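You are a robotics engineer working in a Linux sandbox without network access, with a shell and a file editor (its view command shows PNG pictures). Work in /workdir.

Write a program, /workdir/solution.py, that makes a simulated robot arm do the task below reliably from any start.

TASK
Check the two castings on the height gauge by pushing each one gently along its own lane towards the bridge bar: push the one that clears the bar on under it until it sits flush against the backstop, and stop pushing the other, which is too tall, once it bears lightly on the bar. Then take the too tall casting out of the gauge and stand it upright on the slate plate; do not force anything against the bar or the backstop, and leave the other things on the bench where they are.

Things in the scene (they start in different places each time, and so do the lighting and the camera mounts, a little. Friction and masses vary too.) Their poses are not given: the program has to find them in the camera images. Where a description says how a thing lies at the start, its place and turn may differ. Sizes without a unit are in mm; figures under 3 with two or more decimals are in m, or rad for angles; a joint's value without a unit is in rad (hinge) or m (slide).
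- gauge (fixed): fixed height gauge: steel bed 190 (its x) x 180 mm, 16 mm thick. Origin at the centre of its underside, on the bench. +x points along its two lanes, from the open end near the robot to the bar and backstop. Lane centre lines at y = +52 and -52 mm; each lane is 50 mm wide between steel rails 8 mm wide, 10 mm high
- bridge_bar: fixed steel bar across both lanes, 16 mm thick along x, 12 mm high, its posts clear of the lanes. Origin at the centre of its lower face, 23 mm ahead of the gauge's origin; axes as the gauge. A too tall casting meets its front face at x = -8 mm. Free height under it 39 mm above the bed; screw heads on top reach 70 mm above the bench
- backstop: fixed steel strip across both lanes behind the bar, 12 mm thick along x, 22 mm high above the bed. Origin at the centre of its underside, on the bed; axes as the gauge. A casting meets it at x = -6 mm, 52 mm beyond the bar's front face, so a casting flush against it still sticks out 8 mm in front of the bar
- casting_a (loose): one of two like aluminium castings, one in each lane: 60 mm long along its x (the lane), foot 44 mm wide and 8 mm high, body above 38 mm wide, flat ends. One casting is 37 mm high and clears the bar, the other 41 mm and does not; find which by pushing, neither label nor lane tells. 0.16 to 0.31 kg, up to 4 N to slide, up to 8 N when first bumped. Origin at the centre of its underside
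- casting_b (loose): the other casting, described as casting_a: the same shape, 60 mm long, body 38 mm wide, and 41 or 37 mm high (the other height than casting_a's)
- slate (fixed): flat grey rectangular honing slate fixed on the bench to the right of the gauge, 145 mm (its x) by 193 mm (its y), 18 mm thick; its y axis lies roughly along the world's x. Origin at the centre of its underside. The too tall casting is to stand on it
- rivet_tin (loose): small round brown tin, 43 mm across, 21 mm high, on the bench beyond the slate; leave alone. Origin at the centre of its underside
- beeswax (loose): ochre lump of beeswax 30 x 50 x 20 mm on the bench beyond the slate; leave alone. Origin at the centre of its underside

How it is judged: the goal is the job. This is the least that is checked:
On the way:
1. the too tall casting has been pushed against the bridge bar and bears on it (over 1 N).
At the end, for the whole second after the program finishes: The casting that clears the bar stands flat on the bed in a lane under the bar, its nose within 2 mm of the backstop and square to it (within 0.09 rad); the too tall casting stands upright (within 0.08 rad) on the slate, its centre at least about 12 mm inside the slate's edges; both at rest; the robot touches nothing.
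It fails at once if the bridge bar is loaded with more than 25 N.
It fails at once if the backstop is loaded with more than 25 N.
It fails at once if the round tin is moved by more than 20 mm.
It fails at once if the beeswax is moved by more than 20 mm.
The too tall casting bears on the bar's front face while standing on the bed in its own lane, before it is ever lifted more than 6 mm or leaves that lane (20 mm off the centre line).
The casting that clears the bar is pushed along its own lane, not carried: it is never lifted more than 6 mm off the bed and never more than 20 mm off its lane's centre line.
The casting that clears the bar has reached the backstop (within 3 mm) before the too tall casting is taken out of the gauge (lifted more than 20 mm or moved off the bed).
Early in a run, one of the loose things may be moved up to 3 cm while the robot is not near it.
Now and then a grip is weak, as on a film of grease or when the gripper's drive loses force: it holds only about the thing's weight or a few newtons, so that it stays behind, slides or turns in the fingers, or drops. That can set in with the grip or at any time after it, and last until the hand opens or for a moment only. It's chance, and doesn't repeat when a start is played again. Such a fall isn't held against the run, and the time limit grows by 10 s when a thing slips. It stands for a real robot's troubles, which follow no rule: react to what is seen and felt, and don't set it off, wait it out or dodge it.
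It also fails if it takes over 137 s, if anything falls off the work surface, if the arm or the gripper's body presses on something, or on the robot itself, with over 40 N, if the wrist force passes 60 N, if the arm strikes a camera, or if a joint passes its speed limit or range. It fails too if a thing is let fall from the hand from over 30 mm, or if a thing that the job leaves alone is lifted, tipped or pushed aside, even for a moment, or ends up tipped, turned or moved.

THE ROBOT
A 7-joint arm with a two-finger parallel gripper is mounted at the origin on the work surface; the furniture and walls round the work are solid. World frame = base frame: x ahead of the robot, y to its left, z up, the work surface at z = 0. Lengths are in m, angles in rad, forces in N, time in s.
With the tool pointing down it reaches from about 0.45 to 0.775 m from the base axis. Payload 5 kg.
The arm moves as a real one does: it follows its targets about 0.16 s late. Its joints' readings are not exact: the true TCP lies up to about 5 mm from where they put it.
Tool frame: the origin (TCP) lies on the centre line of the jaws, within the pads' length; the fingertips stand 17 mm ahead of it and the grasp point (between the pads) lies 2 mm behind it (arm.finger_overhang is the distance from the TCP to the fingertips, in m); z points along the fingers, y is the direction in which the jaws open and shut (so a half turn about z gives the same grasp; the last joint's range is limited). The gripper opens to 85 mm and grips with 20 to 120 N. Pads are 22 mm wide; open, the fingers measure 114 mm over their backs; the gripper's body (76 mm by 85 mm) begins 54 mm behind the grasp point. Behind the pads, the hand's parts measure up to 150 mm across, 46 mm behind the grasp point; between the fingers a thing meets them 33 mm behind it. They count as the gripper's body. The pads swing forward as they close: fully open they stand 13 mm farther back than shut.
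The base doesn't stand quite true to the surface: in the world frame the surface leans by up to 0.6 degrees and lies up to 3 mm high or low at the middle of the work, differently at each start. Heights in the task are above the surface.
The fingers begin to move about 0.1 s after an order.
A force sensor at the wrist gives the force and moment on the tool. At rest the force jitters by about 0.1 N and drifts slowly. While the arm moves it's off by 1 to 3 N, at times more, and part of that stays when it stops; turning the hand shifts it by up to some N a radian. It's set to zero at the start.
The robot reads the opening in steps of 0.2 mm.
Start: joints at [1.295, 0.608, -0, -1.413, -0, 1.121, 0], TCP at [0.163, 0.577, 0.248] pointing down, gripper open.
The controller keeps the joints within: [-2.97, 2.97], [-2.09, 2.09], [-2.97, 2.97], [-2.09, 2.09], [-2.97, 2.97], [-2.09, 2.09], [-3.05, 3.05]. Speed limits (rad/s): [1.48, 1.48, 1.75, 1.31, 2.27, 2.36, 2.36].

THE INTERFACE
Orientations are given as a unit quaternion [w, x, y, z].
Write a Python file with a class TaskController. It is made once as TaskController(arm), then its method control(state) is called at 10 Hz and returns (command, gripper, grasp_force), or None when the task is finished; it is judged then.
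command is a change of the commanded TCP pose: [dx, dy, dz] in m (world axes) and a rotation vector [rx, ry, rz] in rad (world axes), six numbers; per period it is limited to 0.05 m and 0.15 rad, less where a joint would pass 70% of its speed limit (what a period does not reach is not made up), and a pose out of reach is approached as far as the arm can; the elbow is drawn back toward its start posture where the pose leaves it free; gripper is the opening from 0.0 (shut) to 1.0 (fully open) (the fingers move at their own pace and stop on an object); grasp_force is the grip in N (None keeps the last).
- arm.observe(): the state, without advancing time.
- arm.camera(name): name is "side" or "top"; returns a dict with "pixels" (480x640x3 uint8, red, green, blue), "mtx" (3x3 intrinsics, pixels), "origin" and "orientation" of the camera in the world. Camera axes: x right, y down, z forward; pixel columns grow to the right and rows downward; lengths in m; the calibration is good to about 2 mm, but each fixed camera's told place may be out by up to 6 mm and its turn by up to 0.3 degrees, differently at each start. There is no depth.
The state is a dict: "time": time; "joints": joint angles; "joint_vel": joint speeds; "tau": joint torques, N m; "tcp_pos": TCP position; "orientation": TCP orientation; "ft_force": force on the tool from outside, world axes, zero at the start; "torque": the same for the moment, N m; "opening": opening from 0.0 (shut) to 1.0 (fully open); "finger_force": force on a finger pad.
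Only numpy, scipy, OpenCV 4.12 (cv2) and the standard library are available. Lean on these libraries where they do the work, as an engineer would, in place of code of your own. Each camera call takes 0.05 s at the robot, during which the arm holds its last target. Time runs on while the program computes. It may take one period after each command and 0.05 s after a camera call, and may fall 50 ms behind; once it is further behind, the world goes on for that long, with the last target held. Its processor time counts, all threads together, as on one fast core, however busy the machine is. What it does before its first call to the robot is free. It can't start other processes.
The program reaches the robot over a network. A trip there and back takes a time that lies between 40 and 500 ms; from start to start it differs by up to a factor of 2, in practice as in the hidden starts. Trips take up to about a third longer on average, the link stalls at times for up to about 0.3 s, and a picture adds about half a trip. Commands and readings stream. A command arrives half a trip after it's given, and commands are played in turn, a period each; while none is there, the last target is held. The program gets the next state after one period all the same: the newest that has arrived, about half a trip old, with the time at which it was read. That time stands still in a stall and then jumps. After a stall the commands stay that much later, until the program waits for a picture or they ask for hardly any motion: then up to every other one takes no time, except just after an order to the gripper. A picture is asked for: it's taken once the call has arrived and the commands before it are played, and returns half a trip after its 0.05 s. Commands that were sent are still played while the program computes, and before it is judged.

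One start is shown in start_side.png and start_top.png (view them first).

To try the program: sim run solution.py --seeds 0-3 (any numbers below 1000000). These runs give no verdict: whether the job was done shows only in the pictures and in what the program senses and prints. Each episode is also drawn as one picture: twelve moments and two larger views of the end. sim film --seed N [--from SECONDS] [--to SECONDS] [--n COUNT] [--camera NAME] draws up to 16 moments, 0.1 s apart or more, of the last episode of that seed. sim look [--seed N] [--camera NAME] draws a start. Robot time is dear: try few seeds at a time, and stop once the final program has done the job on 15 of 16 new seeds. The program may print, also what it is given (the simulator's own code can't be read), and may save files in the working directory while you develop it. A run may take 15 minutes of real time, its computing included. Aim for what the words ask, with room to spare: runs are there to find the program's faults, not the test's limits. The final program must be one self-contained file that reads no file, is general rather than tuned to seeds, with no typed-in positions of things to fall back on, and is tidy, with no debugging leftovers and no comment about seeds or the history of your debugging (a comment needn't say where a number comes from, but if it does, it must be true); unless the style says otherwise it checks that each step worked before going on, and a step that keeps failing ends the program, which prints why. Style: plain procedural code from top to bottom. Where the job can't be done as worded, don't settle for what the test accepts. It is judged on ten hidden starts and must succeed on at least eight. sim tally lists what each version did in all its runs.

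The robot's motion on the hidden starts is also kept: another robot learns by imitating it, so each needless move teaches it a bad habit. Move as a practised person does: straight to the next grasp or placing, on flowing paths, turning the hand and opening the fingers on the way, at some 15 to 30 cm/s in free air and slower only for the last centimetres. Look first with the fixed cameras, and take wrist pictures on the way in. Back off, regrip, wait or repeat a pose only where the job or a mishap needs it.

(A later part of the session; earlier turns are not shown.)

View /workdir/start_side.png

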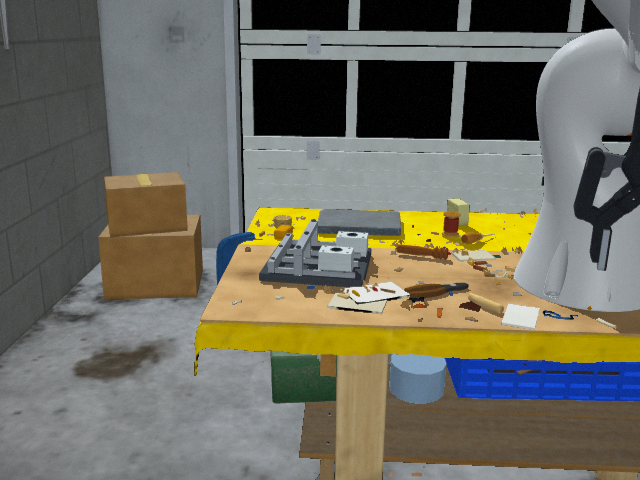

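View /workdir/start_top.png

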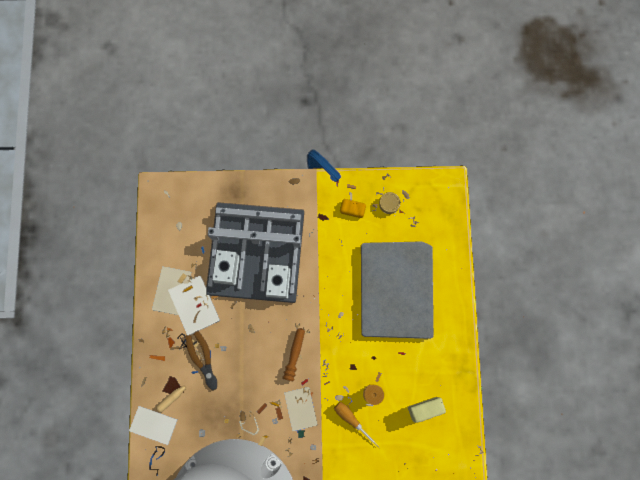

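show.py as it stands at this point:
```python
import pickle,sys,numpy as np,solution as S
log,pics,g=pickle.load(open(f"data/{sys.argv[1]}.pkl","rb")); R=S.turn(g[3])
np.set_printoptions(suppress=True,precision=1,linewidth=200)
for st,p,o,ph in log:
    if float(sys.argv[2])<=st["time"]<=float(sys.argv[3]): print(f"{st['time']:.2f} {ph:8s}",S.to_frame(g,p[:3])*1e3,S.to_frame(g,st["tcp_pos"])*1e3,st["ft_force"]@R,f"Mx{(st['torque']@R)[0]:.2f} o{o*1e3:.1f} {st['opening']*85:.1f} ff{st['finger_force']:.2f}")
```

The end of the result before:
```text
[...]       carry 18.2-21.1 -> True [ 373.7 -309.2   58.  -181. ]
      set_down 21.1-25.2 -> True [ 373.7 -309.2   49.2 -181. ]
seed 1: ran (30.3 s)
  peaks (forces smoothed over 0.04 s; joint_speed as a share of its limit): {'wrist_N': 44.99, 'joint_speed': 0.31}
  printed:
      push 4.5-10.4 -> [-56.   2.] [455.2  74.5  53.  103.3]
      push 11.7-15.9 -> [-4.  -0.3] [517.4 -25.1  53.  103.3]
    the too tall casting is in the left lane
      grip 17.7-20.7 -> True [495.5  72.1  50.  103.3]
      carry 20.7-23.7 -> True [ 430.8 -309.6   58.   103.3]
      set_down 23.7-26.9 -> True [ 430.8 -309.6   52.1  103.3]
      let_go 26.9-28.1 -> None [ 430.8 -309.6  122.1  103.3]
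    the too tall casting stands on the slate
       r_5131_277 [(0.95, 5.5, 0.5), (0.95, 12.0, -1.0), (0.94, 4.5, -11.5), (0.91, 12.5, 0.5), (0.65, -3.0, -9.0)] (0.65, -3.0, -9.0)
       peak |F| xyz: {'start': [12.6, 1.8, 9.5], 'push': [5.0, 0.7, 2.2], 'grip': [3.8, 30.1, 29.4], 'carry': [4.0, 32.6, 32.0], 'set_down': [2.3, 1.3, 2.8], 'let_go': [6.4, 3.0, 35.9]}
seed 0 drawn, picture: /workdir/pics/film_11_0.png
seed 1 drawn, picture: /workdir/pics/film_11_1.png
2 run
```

```bash
cd /workdir; python3 show.py r_5131_277 17 28.5
```

View /workdir/pics/film_11_1.png

```text
17.06 start    [-12.9  46.6  81.4] [ -8.9 -48.7  75.4] [-1.1 -0.7  0.1] Mx-0.03 o70.0 69.7 ff0.00
17.17 start    [-13.   51.4  74.4] [-10.2 -40.4  81.5] [-0.6 -0.2  0.6] Mx-0.04 o70.0 70.0 ff0.00
17.26 start    [-13.   52.5  65.1] [-10.9 -29.7  84.2] [-1.4 -1.1 -0.1] Mx-0.02 o70.0 70.0 ff0.00
17.32 start    [-13.   52.5  56.7] [-11.3 -20.3  85.1] [-1.  -0.7 -0.9] Mx-0.01 o70.0 70.0 ff0.00
17.43 start    [-13.   52.5  51.7] [-11.6  -5.1  85.7] [-1.4 -0.3 -0.6] Mx0.01 o70.0 70.0 ff0.00
17.48 start    [-13.   52.5  50. ] [-11.8   4.   85.8] [-0.3  0.1 -0.3] Mx0.01 o70.0 70.0 ff0.00
17.62 start    [-13.   52.5  50. ] [-12.2  24.2  85.4] [-1.3  1.  -0. ] Mx0.04 o70.0 70.0 ff0.00
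17.68 grip     [-13.   52.5  50. ] [-12.4  32.9  84.2] [-1.4  1.   0.6] Mx0.04 o70.0 70.0 ff0.00
17.84 grip     [-13.   52.5  50. ] [-12.7  46.8  77. ] [-0.6  1.4  0.9] Mx0.05 o70.0 70.0 ff0.00
17.95 grip     [-13.   52.5  50. ] [-12.8  50.6  68.8] [-1.   0.7 -0.2] Mx0.03 o70.0 70.0 ff0.00
18.05 grip     [-13.   52.5  50. ] [-12.9  51.8  61.1] [-0.6  0.6 -0.2] Mx0.01 o67.5 70.0 ff0.00
18.16 grip     [-13.   52.5  50. ] [-13.   52.3  54.9] [-0.8  0.  -0.2] Mx0.01 o65.0 70.0 ff0.00
18.27 grip     [-13.   52.5  50. ] [-13.   52.4  51.7] [-0.7 -0.  -0.2] Mx-0.00 o62.5 70.0 ff0.00
18.36 grip     [-13.   52.5  50. ] [-13.   52.5  50.6] [-0.9  0.1  0. ] Mx0.00 o62.0 70.0 ff0.00
18.46 grip     [-13.   52.5  50. ] [-13.   52.5  50.2] [-1.1 -0.1  0.3] Mx0.00 o62.0 70.0 ff0.00
18.57 grip     [-13.   52.5  50. ] [-13.   52.5  50.1] [-1.1  0.1  0.4] Mx0.00 o62.0 70.0 ff0.00
18.63 grip     [-13.   52.5  50. ] [-13.   52.5  50. ] [-0.9  0.2  0.2] Mx0.00 o62.0 70.0 ff0.00
18.71 grip     [-13.   52.5  50. ] [-13.   52.5  50. ] [-1.  -0.1  0.1] Mx0.00 o59.5 67.5 ff0.00
18.84 grip     [-13.   52.5  50. ] [-13.   52.5  50. ] [-1.   0.1  0.2] Mx0.00 o57.1 65.1 ff0.00
18.94 grip     [-13.   52.5  50. ] [-13.   52.5  50. ] [-1.  -0.1  0.3] Mx0.00 o54.6 62.5 ff0.00
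19.03 grip     [-13.   52.5  50. ] [-13.   52.5  50. ] [-1.1 -0.2  0.3] Mx-0.00 o54.0 62.0 ff0.00
19.10 grip     [-13.   52.5  50. ] [-13.   52.5  50. ] [-0.9  0.2  0.2] Mx0.00 o54.0 62.0 ff0.00
19.25 grip     [-13.   52.5  50. ] [-13.   52.5  50. ] [-1.  -0.2  0.4] Mx-0.00 o54.0 62.0 ff0.00
19.36 grip     [-13.   52.5  50. ] [-13.   52.5  50. ] [-1.  0.  0.] Mx-0.01 o52.7 60.7 ff0.00
19.45 grip     [-13.   52.5  50. ] [-13.   52.5  50. ] [-0.9 -0.2  0.2] Mx0.00 o51.0 59.0 ff0.00
19.52 grip     [-13.   52.5  50. ] [-13.   52.5  50. ] [-1.  -0.2 -0. ] Mx-0.00 o49.0 57.0 ff0.00
19.67 grip     [-13.   52.5  50. ] [-13.   52.5  50. ] [-1.  -0.   0.1] Mx0.00 o46.5 54.2 ff0.00
19.76 grip     [-13.   52.5  50. ] [-13.   52.5  50. ] [-0.9  0.   0.1] Mx0.00 o46.0 54.0 ff0.00
19.83 grip     [-13.   52.5  50. ] [-13.   52.5  50. ] [-1.  -0.  -0.1] Mx0.01 o46.0 54.0 ff0.00
19.93 grip     [-13.   52.5  50. ] [-13.   52.5  50. ] [-1. -0. -0.] Mx0.00 o46.0 54.0 ff0.00
20.06 grip     [-13.   52.5  50. ] [-13.   52.5  50. ] [-1.  -0.3  0.5] Mx-0.02 o43.6 51.6 ff0.00
20.12 grip     [-13.   51.7  50. ] [-13.   52.3  50.1] [-1.5 -3.3  3.3] Mx-0.76 o43.6 51.0 ff1.64
20.25 grip     [-13.   49.8  50. ] [-12.9  51.5  50.2] [ -5.4 -25.2  27.9] Mx-6.40 o43.6 48.7 ff14.31
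20.34 grip     [-13.   47.6  50. ] [-12.8  50.7  50.4] [ -6.1 -26.7  26.5] Mx-6.13 o43.6 46.9 ff13.50
20.47 grip     [-13.   46.3  50. ] [-12.8  50.5  50.5] [ -6.9 -29.5  29.4] Mx-6.76 o43.6 46.4 ff14.88
20.55 grip     [-13.  46.  50.] [-12.8  50.5  50.5] [ -6.9 -29.5  29.4] Mx-6.76 o43.6 46.4 ff14.88
20.67 carry    [-13.7  46.   51.5] [-12.8  50.4  50.5] [ -7.2 -30.9  31. ] Mx-7.08 o0.0 46.3 ff15.57
20.77 carry    [-15.9  46.   56. ] [-12.8  50.2  50.5] [ -6.9 -32.   30.4] Mx-7.19 o0.0 45.8 ff15.80
20.86 carry    [-19.4  46.   63.6] [-12.8  49.5  50.5] [ -6.4 -30.6  32. ] Mx-7.00 o0.0 44.5 ff15.38
20.88 carry    [-23.7  46.   72.6] [-12.7  49.2  50.5] [ -6.2 -27.4  27.3] Mx-6.14 o0.0 44.0 ff13.49
21.07 carry    [-27.4  43.4  80.4] [-12.9  48.1  50.1] [-1.   0.3 -0.1] Mx0.02 o0.0 43.6 ff0.00
21.14 carry    [-29.8  34.7  85.6] [-13.   47.2  50. ] [-0.9 -0.1 -0.3] Mx-0.01 o0.0 43.6 ff0.00
21.27 carry    [-30.9  19.4  87.7] [-13.2  46.4  50.3] [-0.4  0.1 -0.6] Mx0.00 o0.0 41.2 ff0.00
21.32 carry    [-31.    0.1  88. ] [-13.4  45.7  51.1] [-1.  -3.2 -3.5] Mx-0.60 o0.0 37.4 ff22.72
21.43 carry    [-31.  -19.9  88. ] [-15.   45.7  53.9] [-0.  -5.  -4.1] Mx-1.20 o0.0 37.4 ff22.66
21.55 carry    [-31.  -39.9  88. ] [-18.3  45.7  61.1] [-0.6 -1.3 -3.2] Mx-0.14 o0.0 37.4 ff22.78
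21.65 carry    [-31.  -59.9  88. ] [-21.9  45.6  68.8] [-0.7  0.8 -2.6] Mx0.03 o0.0 37.4 ff22.81
21.73 carry    [-31.  -79.9  88. ] [-24.6  44.2  74.5] [-1.1  0.6 -1.5] Mx0.09 o0.0 37.4 ff22.81
21.86 carry    [-31.  -99.9  88. ] [-28.3  35.6  82.5] [-1.3  1.4 -1.6] Mx0.09 o0.0 37.4 ff22.81
21.97 carry    [ -32.3 -119.6   87.9] [-29.7  21.7  85.9] [-1.5  1.  -2.8] Mx0.07 o0.0 37.4 ff22.81
22.01 carry    [ -36.3 -138.8   87.5] [-30.1  14.9  86.6] [-1.   1.3 -2.8] Mx0.05 o0.0 37.4 ff22.81
22.16 carry    [ -42.9 -157.4   86.9] [-30.5 -12.6  87.7] [-0.5  0.8 -2.8] Mx0.03 o0.0 37.4 ff22.81
22.27 carry    [ -50.9 -175.7   86.1] [-30.5 -33.9  87.9] [ 0.3  0.4 -2.7] Mx0.01 o0.0 37.4 ff22.81
22.37 carry    [ -58.9 -194.1   85.4] [-30.6 -53.7  87.9] [-1.5  0.4 -2.6] Mx0.00 o0.0 37.4 ff22.81
22.47 carry    [ -66.8 -212.4   84.7] [-30.5 -73.7  87.9] [-0.6 -0.1 -2.1] Mx0.00 o0.0 37.4 ff22.81
22.57 carry    [ -74.8 -230.7   83.9] [-30.8 -93.6  87.9] [-0.1  0.7 -2.6] Mx-0.00 o0.0 37.4 ff22.81
22.65 carry    [ -82.8 -249.    83.2] [ -31.9 -110.    87.8] [-0.9 -0.5 -1.8] Mx-0.00 o0.0 37.4 ff22.81
22.68 carry    [ -90.7 -267.4   82.4] [ -32.7 -116.6   87.7] [ 0.1 -0.6 -2. ] Mx-0.01 o0.0 37.4 ff22.81
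22.78 carry    [ -98.7 -285.7   81.7] [ -36.6 -135.8   87.4] [-0.3  0.4 -2.1] Mx-0.00 o0.0 37.4 ff22.81
22.96 carry    [-106.4 -303.3   80.7] [ -47.9 -168.6   86.3] [-0.3  0.6 -1.8] Mx0.01 o0.0 37.4 ff22.81
23.07 carry    [-112.3 -317.    78.7] [ -56.2 -188.5   85.6] [-0.6  0.5 -2.9] Mx-0.00 o0.0 37.4 ff22.81
23.16 carry    [-115.7 -324.7   74.9] [ -63.4 -205.3   84.9] [-0.6 -0.2 -3. ] Mx0.00 o0.0 37.4 ff22.81
23.26 carry    [-116.7 -327.    69.5] [ -71.3 -223.6   84.1] [-1.   0.7 -2.7] Mx0.00 o0.0 37.4 ff22.81
23.36 carry    [-116.7 -327.    64.1] [ -79.3 -242.    83.4] [-1.5 -0.1 -2. ] Mx0.01 o0.0 37.4 ff22.81
23.43 carry    [-116.7 -327.    60.3] [ -84.6 -254.2   82.9] [-0.7  0.8 -2.8] Mx0.00 o0.0 37.4 ff22.81
23.56 carry    [-116.7 -327.    58.4] [ -95.1 -278.5   81.9] [-1.3  0.5 -3. ] Mx0.00 o0.0 37.4 ff22.81
23.67 carry    [-116.7 -327.    58. ] [-103.2 -297.    80.7] [-1.8 -0.5 -2. ] Mx-0.03 o0.0 37.4 ff22.81
23.73 set_down [-116.7 -327.    58. ] [-107.  -305.6   79.7] [-2.4 -1.  -2.8] Mx-0.08 o0.0 37.4 ff22.81
23.87 set_down [-116.7 -327.    58. ] [-113.5 -319.9   75.3] [-1.5 -0.6 -2.5] Mx-0.06 o0.0 37.4 ff22.81
23.96 set_down [-116.7 -327.    58. ] [-115.4 -324.2   71.1] [-0.8 -0.1 -2.6] Mx-0.05 o0.0 37.4 ff22.81
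24.05 set_down [-116.7 -327.    58. ] [-116.3 -325.9   66.6] [-1.2  0.1 -2.8] Mx-0.02 o0.0 37.4 ff22.81
24.15 set_down [-116.7 -327.    58. ] [-116.6 -326.5   62.6] [-1.2  0.3 -2.5] Mx0.00 o0.0 37.4 ff22.81
24.27 set_down [-116.7 -327.    58. ] [-116.7 -326.8   59.6] [-0.9  0.1 -2.5] Mx0.01 o0.0 37.4 ff22.81
24.31 set_down [-116.7 -327.    57.6] [-116.7 -326.8   59.1] [-0.8  0.1 -2.6] Mx0.01 o0.0 37.4 ff22.81
24.47 set_down [-116.7 -327.    57.1] [-116.7 -326.9   58.1] [-1.1  0.3 -2.5] Mx0.01 o0.0 37.4 ff22.81
24.57 set_down [-116.7 -327.    56.6] [-116.7 -326.9   58. ] [-1.1  0.3 -2.5] Mx0.01 o0.0 37.4 ff22.81
24.67 set_down [-116.7 -327.    56.5] [-116.7 -326.9   58. ] [-1.   0.3 -2.5] Mx0.01 o0.0 37.4 ff22.81
24.73 set_down [-116.7 -327.    56.4] [-116.7 -326.9   57.9] [-0.8  0.4 -2.5] Mx0.01 o0.0 37.4 ff22.81
24.78 set_down [-116.7 -327.    56.4] [-116.7 -326.9   57.9] [-0.9  0.6 -2.6] Mx0.01 o0.0 37.4 ff22.81
24.96 set_down [-116.7 -327.    56.4] [-116.7 -326.9   57.9] [-0.7  0.5 -2.4] Mx0.01 o0.0 37.4 ff22.81
25.05 set_down [-116.7 -327.    56.1] [-116.7 -326.9   57.6] [-1.   0.3 -2.5] Mx0.01 o0.0 37.4 ff22.81
25.17 set_down [-116.7 -327.    55.6] [-116.7 -326.9   57.1] [-0.9  0.3 -2.3] Mx0.00 o0.0 37.4 ff22.81
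25.24 set_down [-116.7 -327.    55.3] [-116.7 -326.9   56.8] [-0.8  0.3 -2.4] Mx0.01 o0.0 37.4 ff22.81
25.37 set_down [-116.7 -327.    55. ] [-116.7 -326.9   56.5] [-0.9  0.4 -2.4] Mx0.01 o0.0 37.4 ff22.81
25.46 set_down [-116.7 -327.    54.9] [-116.7 -326.9   56.4] [-0.9  0.4 -2.5] Mx0.01 o0.0 37.4 ff22.81
25.55 set_down [-116.7 -327.    54.9] [-116.7 -326.9   56.4] [-0.8  0.4 -2.7] Mx0.00 o0.0 37.4 ff22.81
25.64 set_down [-116.7 -327.    54.8] [-116.7 -326.9   56.3] [-0.8  0.3 -2.4] Mx0.01 o0.0 37.4 ff22.81
25.73 set_down [-116.7 -327.    54.6] [-116.7 -326.9   56.1] [-0.7  0.4 -2.5] Mx0.01 o0.0 37.4 ff22.81
25.84 set_down [-116.7 -327.    54.3] [-116.7 -326.9   55.8] [-0.6  0.5 -2.5] Mx0.01 o0.0 37.4 ff22.81
25.96 set_down [-116.7 -327.    53.9] [-116.7 -326.9   55.4] [-0.8  0.5 -2.5] Mx0.02 o0.0 37.4 ff22.81
26.06 set_down [-116.7 -327.    53.6] [-116.7 -326.9   55.1] [-0.4  0.2 -2.6] Mx0.01 o0.0 37.4 ff22.82
26.15 set_down [-116.7 -327.    53.4] [-116.7 -326.9   54.9] [-0.8  0.3 -2.6] Mx0.00 o0.0 37.4 ff22.81
26.27 set_down [-116.7 -327.    53.3] [-116.7 -326.9   54.8] [-0.7  0.2 -2.5] Mx0.01 o0.0 37.4 ff22.81
26.37 set_down [-116.7 -327.    53.2] [-116.7 -326.9   54.7] [-0.8  0.4 -2.6] Mx0.01 o0.0 37.4 ff22.81
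26.44 set_down [-116.7 -327.    53.1] [-116.7 -326.9   54.6] [-0.8  0.2 -2.6] Mx0.01 o0.0 37.4 ff22.81
26.52 set_down [-116.7 -327.    52.9] [-116.7 -326.9   54.4] [-0.9  0.3 -2.6] Mx0.01 o0.0 37.4 ff22.81
26.65 set_down [-116.7 -327.    52.5] [-116.7 -326.9   54. ] [-0.8  0.1 -2.5] Mx0.01 o0.0 37.4 ff22.81
26.77 set_down [-116.7 -327.    52.2] [-116.7 -326.9   53.7] [-0.9  0.1 -2.4] Mx0.00 o0.0 37.4 ff22.81
26.80 set_down [-116.7 -327.    52.1] [-116.7 -326.9   53.6] [-1.   0.  -2.4] Mx0.01 o0.0 37.4 ff22.81
26.94 let_go   [-116.7 -327.    52.1] [-116.7 -326.9   53.4] [-1.8  0.7  3. ] Mx0.23 o70.0 37.4 ff23.47
27.01 let_go   [-116.7 -327.    52.1] [-116.7 -326.9   53.4] [-2.1  1.   5.7] Mx0.33 o70.0 37.4 ff23.78
27.09 let_go   [-116.7 -327.    52.1] [-116.7 -327.    53.4] [-2.6  1.3  8.7] Mx0.47 o70.0 37.4 ff24.18
27.27 let_go   [-116.7 -327.    54.6] [-116.6 -327.    53.3] [-4.6  2.6 22.6] Mx0.97 o70.0 37.4 ff25.87
27.35 let_go   [-116.7 -327.    62.1] [-116.5 -327.1   53.2] [-6.   3.7 32.9] Mx1.29 o70.0 37.4 ff27.09
27.44 let_go   [-116.7 -327.    74.6] [-116.4 -327.2   53.1] [-5.6  2.8 35.9] Mx1.08 o70.0 37.4 ff27.52
27.57 let_go   [-116.7 -327.    89.6] [-116.4 -327.2   52.9] [-2.8  1.8 -1.4] Mx0.12 o70.0 39.8 ff0.00
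27.67 let_go   [-116.7 -327.   103.8] [-116.7 -327.    52.2] [-0.9  0.1  0.1] Mx0.01 o70.0 54.2 ff0.00
27.74 let_go   [-116.7 -327.   114.6] [-116.7 -327.    52.1] [-0.9  0.1  0.4] Mx0.01 o70.0 65.1 ff0.00
27.86 let_go   [-116.7 -327.   120.4] [-116.7 -326.9   52.5] [-0.8  0.2 -0.2] Mx0.01 o70.0 70.0 ff0.00
27.97 let_go   [-116.7 -327.   122.1] [-116.7 -326.9   55.3] [-0.9  0.4 -0.8] Mx0.01 o70.0 70.0 ff0.00
28.07 start    [-116.7 -327.   122.1] [-116.7 -326.9   61.9] [-0.5 -0.  -1. ] Mx0.00 o70.0 70.0 ff0.00
```

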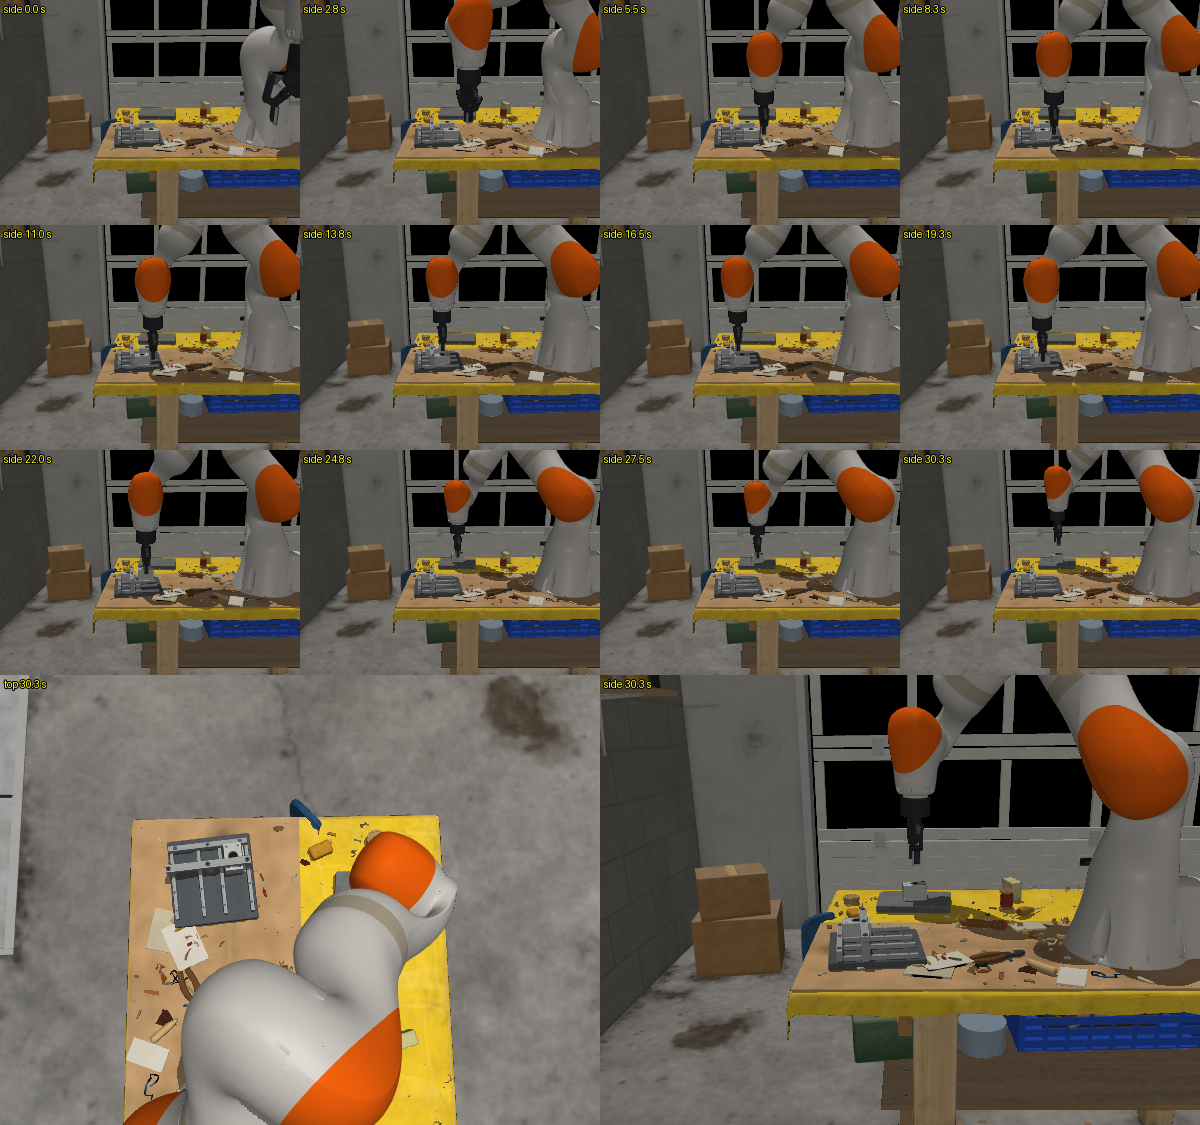

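```bash
cd /workdir; cat solution.py - > exp.py <<'E'

import pickle
def job(robot):
    top=robot.arm.camera("top"); g=find_gauge(top); c=find_in_lane(top,g,LANES[0]); pics=[]
    robot.opening=.066
    for p in (pose_in(g,at_tail(c)-.013,.15,.115),pose_in(g,at_tail(c)-.013,c[1],.115),pose_in(g,c[0],c[1],.10)):
        yield from travel(robot,*swing(robot.pose,p,.28))
        for i in range(3): yield command(robot,robot.pose)
        pics.append((robot.arm.camera("top"),robot.arm.observe()))
    c=c
    yield from travel(robot,(pose_in(g,c[0],c[1],.05),.1))
    for i in range(8): yield command(robot,robot.pose)
    m0=robot.state["torque"]@turn(g[3])[:,0]
    while robot.state["finger_force"]<.03 and jaw_gap(robot)>.035:
        robot.opening=max(robot.opening-.0007,min(robot.opening,jaw_gap(robot)-.005)); yield command(robot,robot.pose)
    m=robot.state["torque"]@turn(g[3])[:,0]-m0
    e=np.sign(m)*(jaw_gap(robot)-.0378)/2; print("c",c,"gap",jaw_gap(robot),"m",m,"ff",robot.state["finger_force"],"e",e)
    yield from travel(robot,(pose_in(robot.pose,0,e,0),.05))
    robot.opening=0
    for i in range(10): yield command(robot,robot.pose)
    yield from travel(robot,(pose_in(robot.pose,0,0,.004),.05)); w=jaw_gap(robot); print("held",w,robot.state["finger_force"])
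    for o in (.0365,.037):
        robot.opening=o
        for i in range(10): yield command(robot,robot.pose)
        print(o,jaw_gap(robot),robot.state["finger_force"],robot.state["ft_force"].round(1))
    L=[]
    for i in range(20):
        yield command(robot,raised(robot.pose,-.0008*(i<10))); L.append((round(robot.state["ft_force"][2],1).item(),round(robot.state["finger_force"],1)))
    print(L[5:])
    pickle.dump((g,c,e,pics),open(f"/workdir/data/c_{g[0]*1e4:.0f}.pkl","wb"))
E
sim run exp.py --seeds 0-4
```

```text
seed 0: stopped at 16.78 s: the force at the wrist passed 60 N (16.78 s)
  peaks (forces smoothed over 0.04 s; joint_speed as a share of its limit): {'wrist_N': 60.19, 'joint_speed': 0.31}
  printed:
    c [-0.0355  0.0535] gap 0.04780702576112413 m -0.07987687968612477 ff 0.18448045011609793 e -0.005003512880562066
    held 0.03751943793911007 20.38872241973877
    0.0365 0.03751943793911007 20.294596552848816 [ 0.9 -1.3 -2.3]
    0.037 0.03751943793911007 20.295603275299072 [ 1.  -1.1 -2.1]
seed 1: stopped at 15.76 s: the force at the wrist passed 60 N (15.76 s)
  peaks (forces smoothed over 0.04 s; joint_speed as a share of its limit): {'wrist_N': 60.37, 'joint_speed': 0.35}
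  printed:
    c [-0.0495  0.0525] gap 0.057943325526932085 m -0.46633161773297876 ff 1.0452253371477127 e -0.010071662763466042
    held 0.03736814988290398 20.547434985637665
    0.0365 0.03736814988290398 20.37790060043335 [-0.9  0.3 -2.7]
    0.037 0.03736814988290398 20.3799507021904 [-0.9  0.3 -2.7]
seed 2: ran (19.6 s)
  peaks (forces smoothed over 0.04 s; joint_speed as a share of its limit): {'wrist_N': 55.51, 'joint_speed': 0.31}
  printed:
    c [-0.042  0.053] gap 0.04916861826697892 m -0.07423559225229065 ff 0.16833575908094645 e -0.005684309133489461
    held 0.03751943793911007 20.45462876558304
    0.0365 0.03751943793911007 20.304820239543915 [-0.3 -0.2 -3. ]
    0.037 0.03751943793911007 20.307852923870087 [-0.2 -0.1 -2.9]
    [(-2.7, 20.3), (-2.9, 20.3), (-3.1, 20.3), (-3.0, 20.3), (-3.0, 20.3), (-3.0, 20.3), (45.4, 25.1), (43.0, 23.1), (45.9, 23.5), (46.8, 24.0), (49.6, 24.7), (50.3, 25.1), (52.3, 25.3), (54.3, 25.5), (55.0, 25.6)]
seed 3: stopped at 18.43 s: the force at the wrist passed 60 N (18.43 s)
  peaks (forces smoothed over 0.04 s; joint_speed as a share of its limit): {'wrist_N': 61.13, 'joint_speed': 0.37}
  printed:
    c [-0.0565  0.0525] gap 0.04160421545667448 m 0.1155471383601017 ff 0.24179158732295036 e 0.0019021077283372413
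    held 0.03736814988290398 19.91778552532196
    0.0365 0.03736814988290398 20.352541208267212 [ 0.1 -0.6 -2.9]
    0.037 0.03736814988290398 20.35077005624771 [ 0.2 -0.5 -2.8]
seed 4: stopped at 18.31 s: the force at the wrist passed 60 N (18.31 s)
  peaks (forces smoothed over 0.04 s; joint_speed as a share of its limit): {'wrist_N': 61.13, 'joint_speed': 0.31}
  printed:
    c [-0.0405  0.052 ] gap 0.04357096018735364 m -0.08920150418948451 ff 0.1928823860362172 e -0.002885480093676819
    held 0.03751943793911007 20.524775683879852
    0.0365 0.03751943793911007 20.336503386497498 [ 0.4  0.8 -2.4]
    0.037 0.03751943793911007 20.34032106399536 [ 0.3  0.8 -2.5]
seed 0 drawn, picture: /workdir/pics/film_16_0.png
seed 1 drawn, picture: /workdir/pics/film_16_1.png
seed 2 drawn, picture: /workdir/pics/film_16_2.png
seed 3 drawn, picture: /workdir/pics/film_16_3.png
seed 4 drawn, picture: /workdir/pics/film_16_4.png
5 run
```

```bash
cd /workdir; cat > wr.py <<'E'
import pickle,glob,numpy as np,cv2,solution as S
from scipy.spatial.transform import Rotation as R
log,pics,_=pickle.load(open("data/e_0.513.pkl","rb"))
D=[(p[0],p[2],-.01007) for p in pics]
g,c,e,pics=pickle.load(open(glob.glob("data/c_*")[0],"rb")); D+=[(*p,e) for p in pics]
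T=[]
for top,st,e in D:
    r=R.from_quat(st["orientation"],scalar_first=True); M=(r*R.from_euler("z",-st["joints"][6])).as_matrix()
    w=st["tcp_pos"]-.282*M[:,2]+[0,-e,0]
    u,v=S.project(top,w).astype(int); im=cv2.resize(top["pixels"][v-60:v+60,u-60:u+60,::-1],None,fx=5,fy=5,interpolation=cv2.INTER_CUBIC)
    a=np.linspace(-1.5,1.5,13)
    for d,rho in((0.0,.075),(.02,.075)):
        P=w+d*M[:,1]+rho*(np.outer(np.cos(a),-M[:,2])+np.outer(np.sin(a),M[:,0]))
        for q in (S.project(top,P)-[u-60,v-60]+.5)*5: cv2.circle(im,tuple(q.astype(int).tolist()),2,(255,0,0),-1)
    T.append(im); print(st["joints"].round(2))
cv2.imwrite("T.png",np.vstack([np.hstack(T[i:i+3]) for i in (0,3,6)]))
_,pics,_=pickle.load(open("data/r_5131_277.pkl","rb"))
cv2.imwrite("S.png",cv2.resize(pics[-1][1]["pixels"][160:290,230:400,::-1],None,fx=6,fy=6,interpolation=cv2.INTER_CUBIC))
E
python3 wr.py
```

View /workdir/T.png

View /workdir/S.png

```text
Traceback (most recent call last):
  File "/workdir/wr.py", line 10, in <module>
    u,v=S.project(top,w).astype(int); im=cv2.resize(top["pixels"][v-60:v+60,u-60:u+60,::-1],None,fx=5,fy=5,interpolation=cv2.INTER_CUBIC)
                                         ~~~~~~~~~~^^^^^^^^^^^^^^^^^^^^^^^^^^^^^^^^^^^^^^^^^^^^^^^^^^^^^^^^^^^^^^^^^^^^^^^^^^^^^^^^^^^^^^
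cv2.error: OpenCV(4.12.0) /io/opencv/modules/imgproc/src/resize.cpp:4208: error: (-215:Assertion failed) !ssize.empty() in function 'resize'
```

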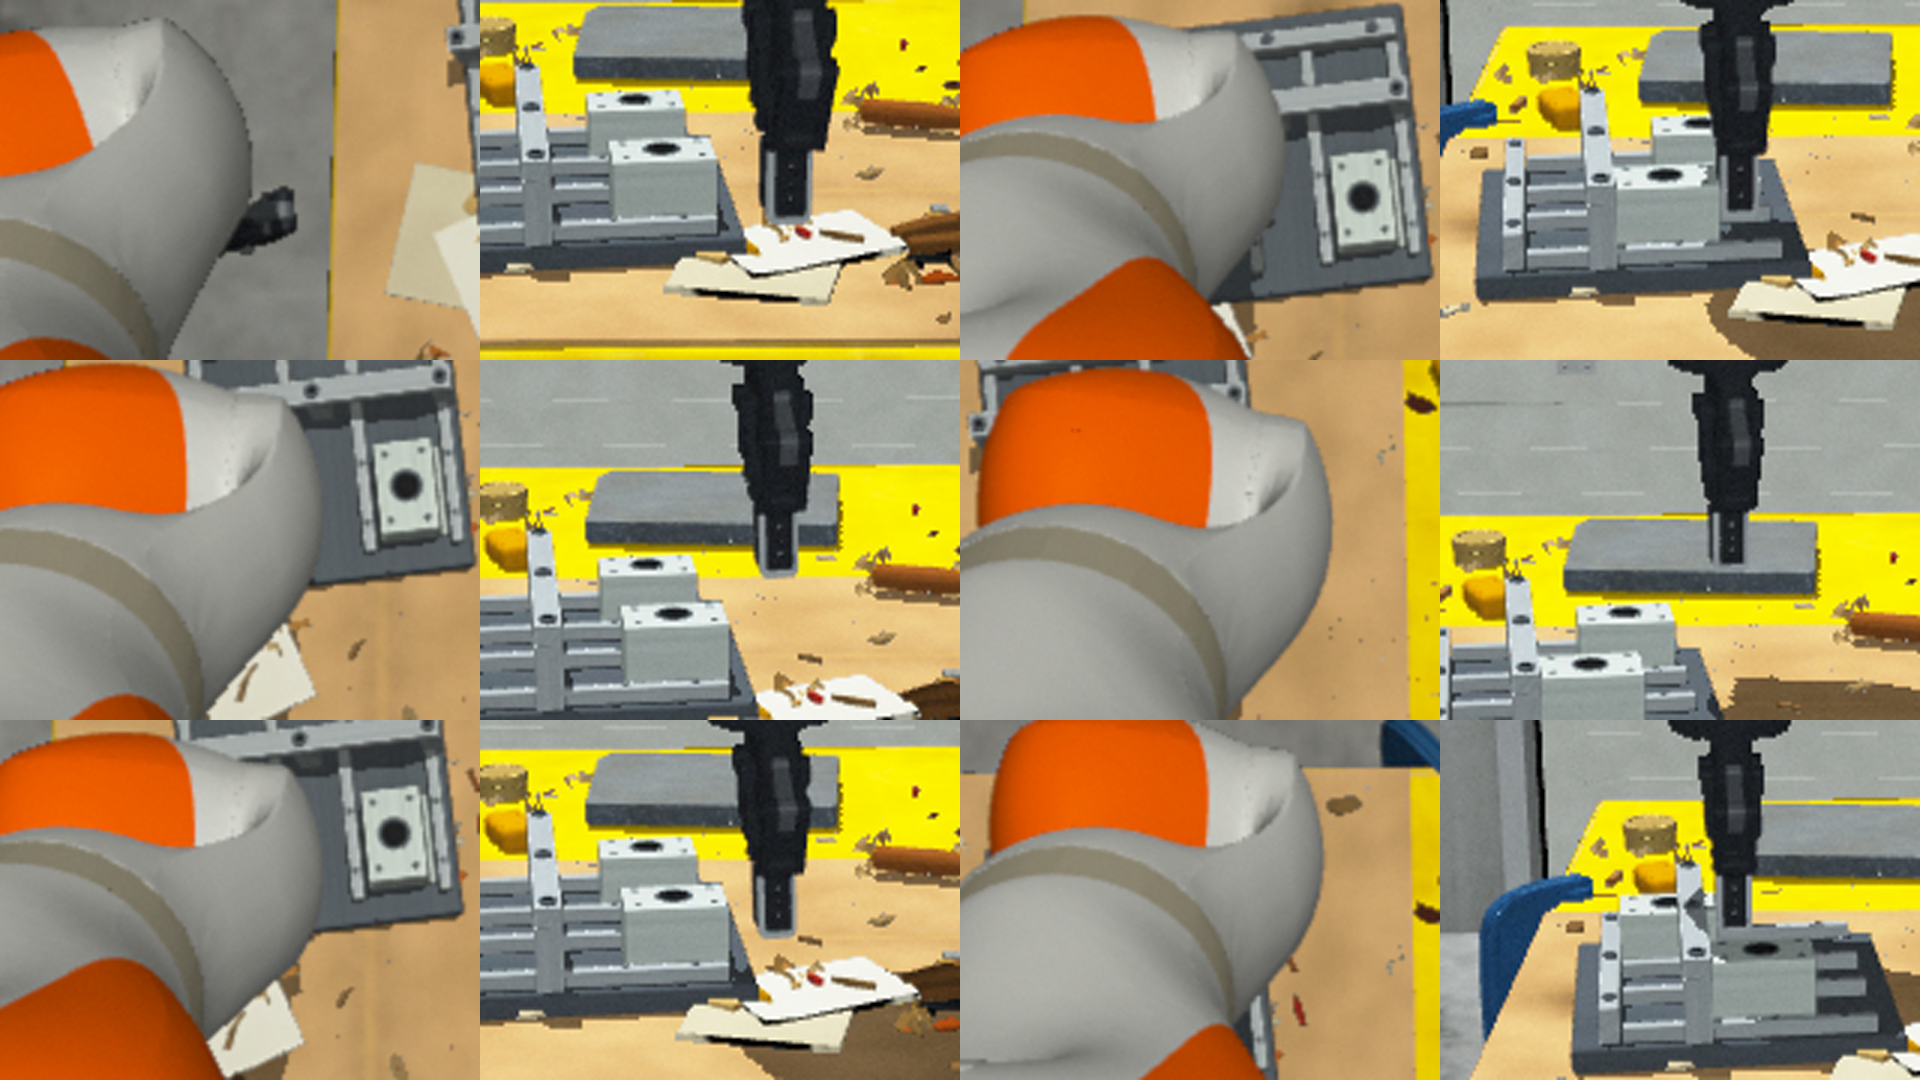

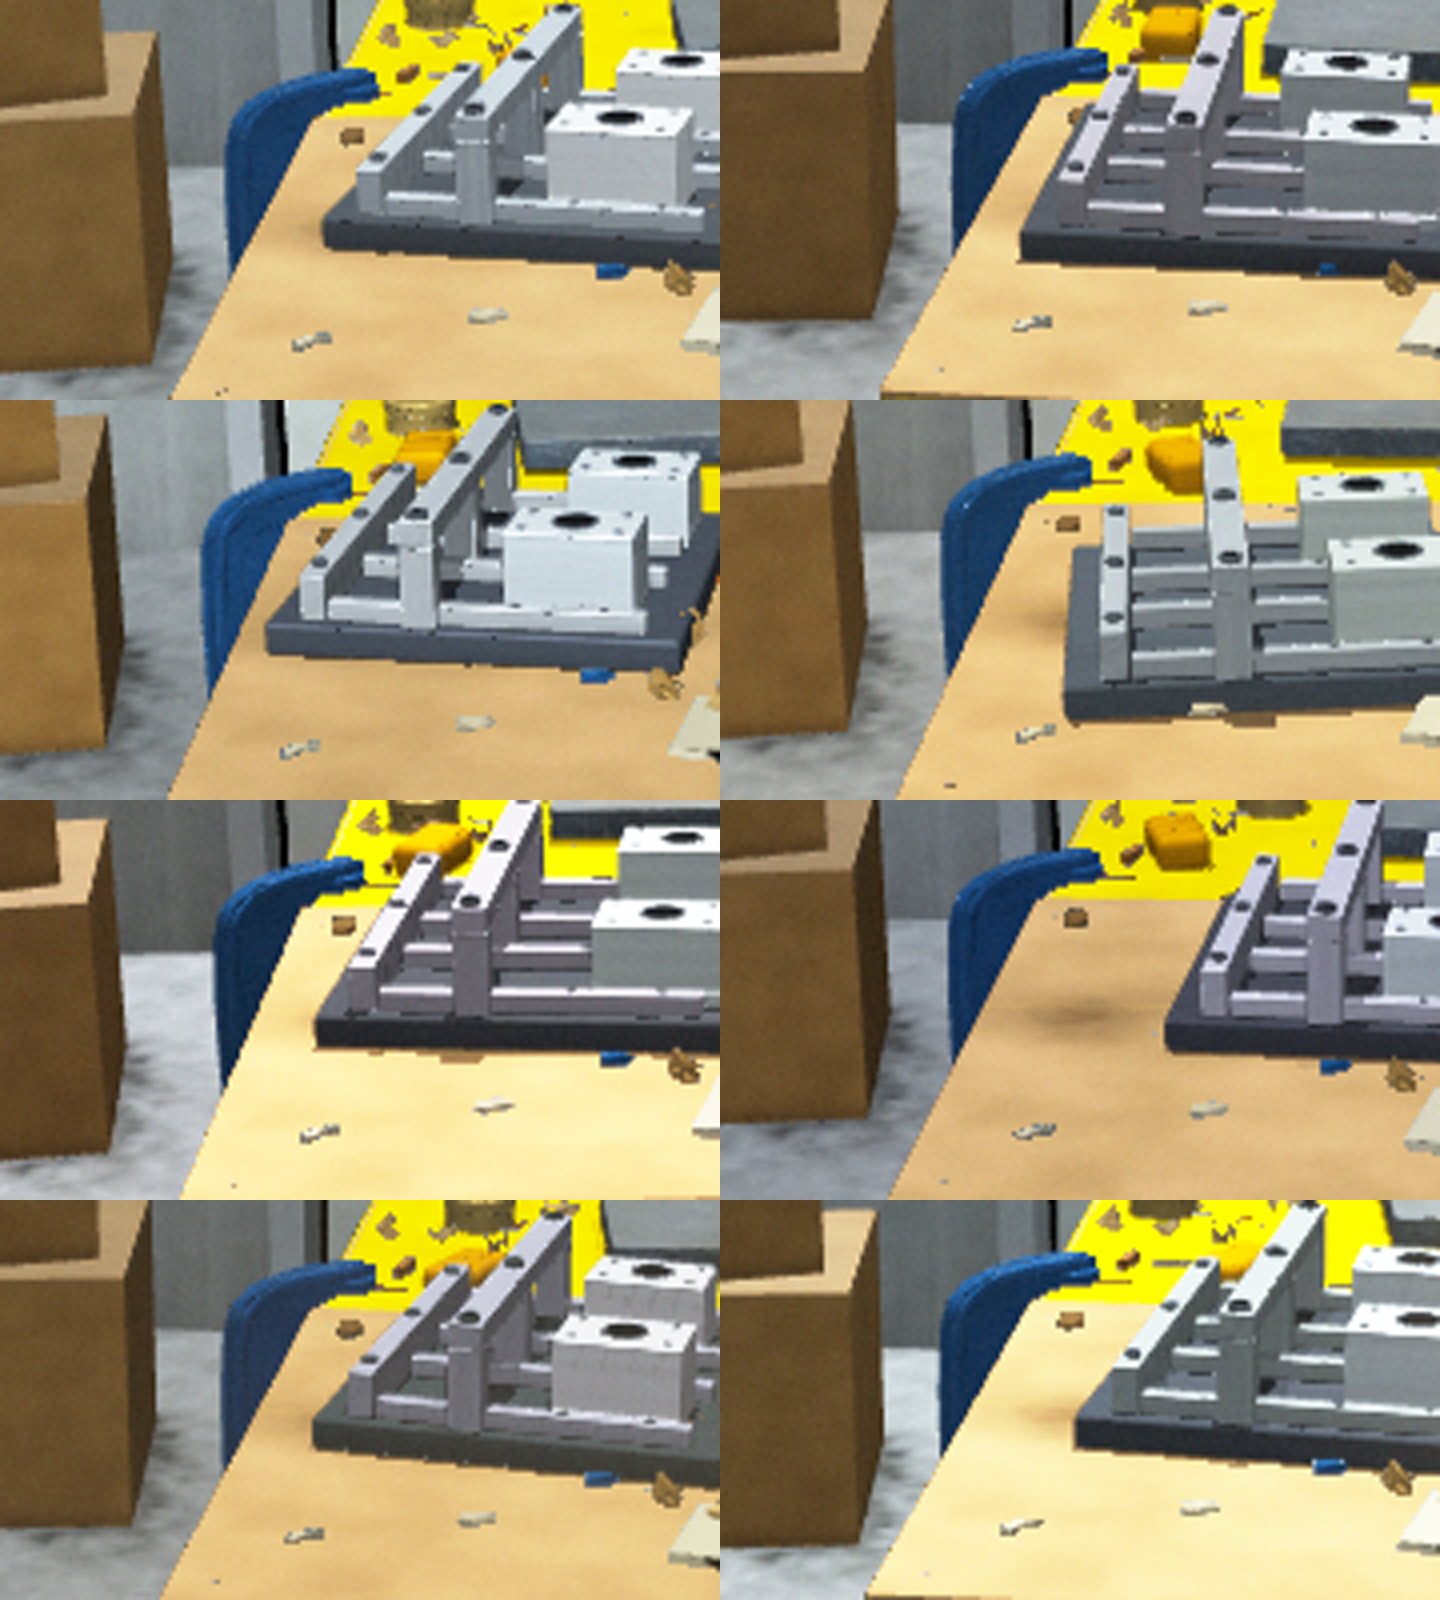

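```bash
cd /workdir; sed -i 's/top\["pixels"\]\[v-60:v+60,u-60:u+60,::-1\]/cv2.getRectSubPix(top["pixels"],(120,120),(u-.5,v-.5))[...,::-1]/' wr.py; python3 wr.py
```

View /workdir/T.png

View /workdir/S.png

```text
[ 0.7   0.6  -0.21 -1.93  0.2   0.63  0.26]
[ 0.32  0.53 -0.18 -2.07  0.17  0.6  -0.08]
[ 0.28  0.64 -0.14 -2.06  0.18  0.49 -0.1 ]
[ 0.18  0.69 -0.02 -1.94  0.03  0.52  0.03]
[-0.06  0.53 -0.03 -2.07  0.02  0.57 -0.2 ]
[-0.05  0.76 -0.   -1.77  0.    0.61 -0.15]
[ 0.44  0.6  -0.25 -1.88  0.22  0.69  0.21]
[ 0.21  0.55 -0.21 -1.96  0.18  0.64  0.05]
[ 0.15  0.66 -0.16 -1.81  0.16  0.69  0.05]
```

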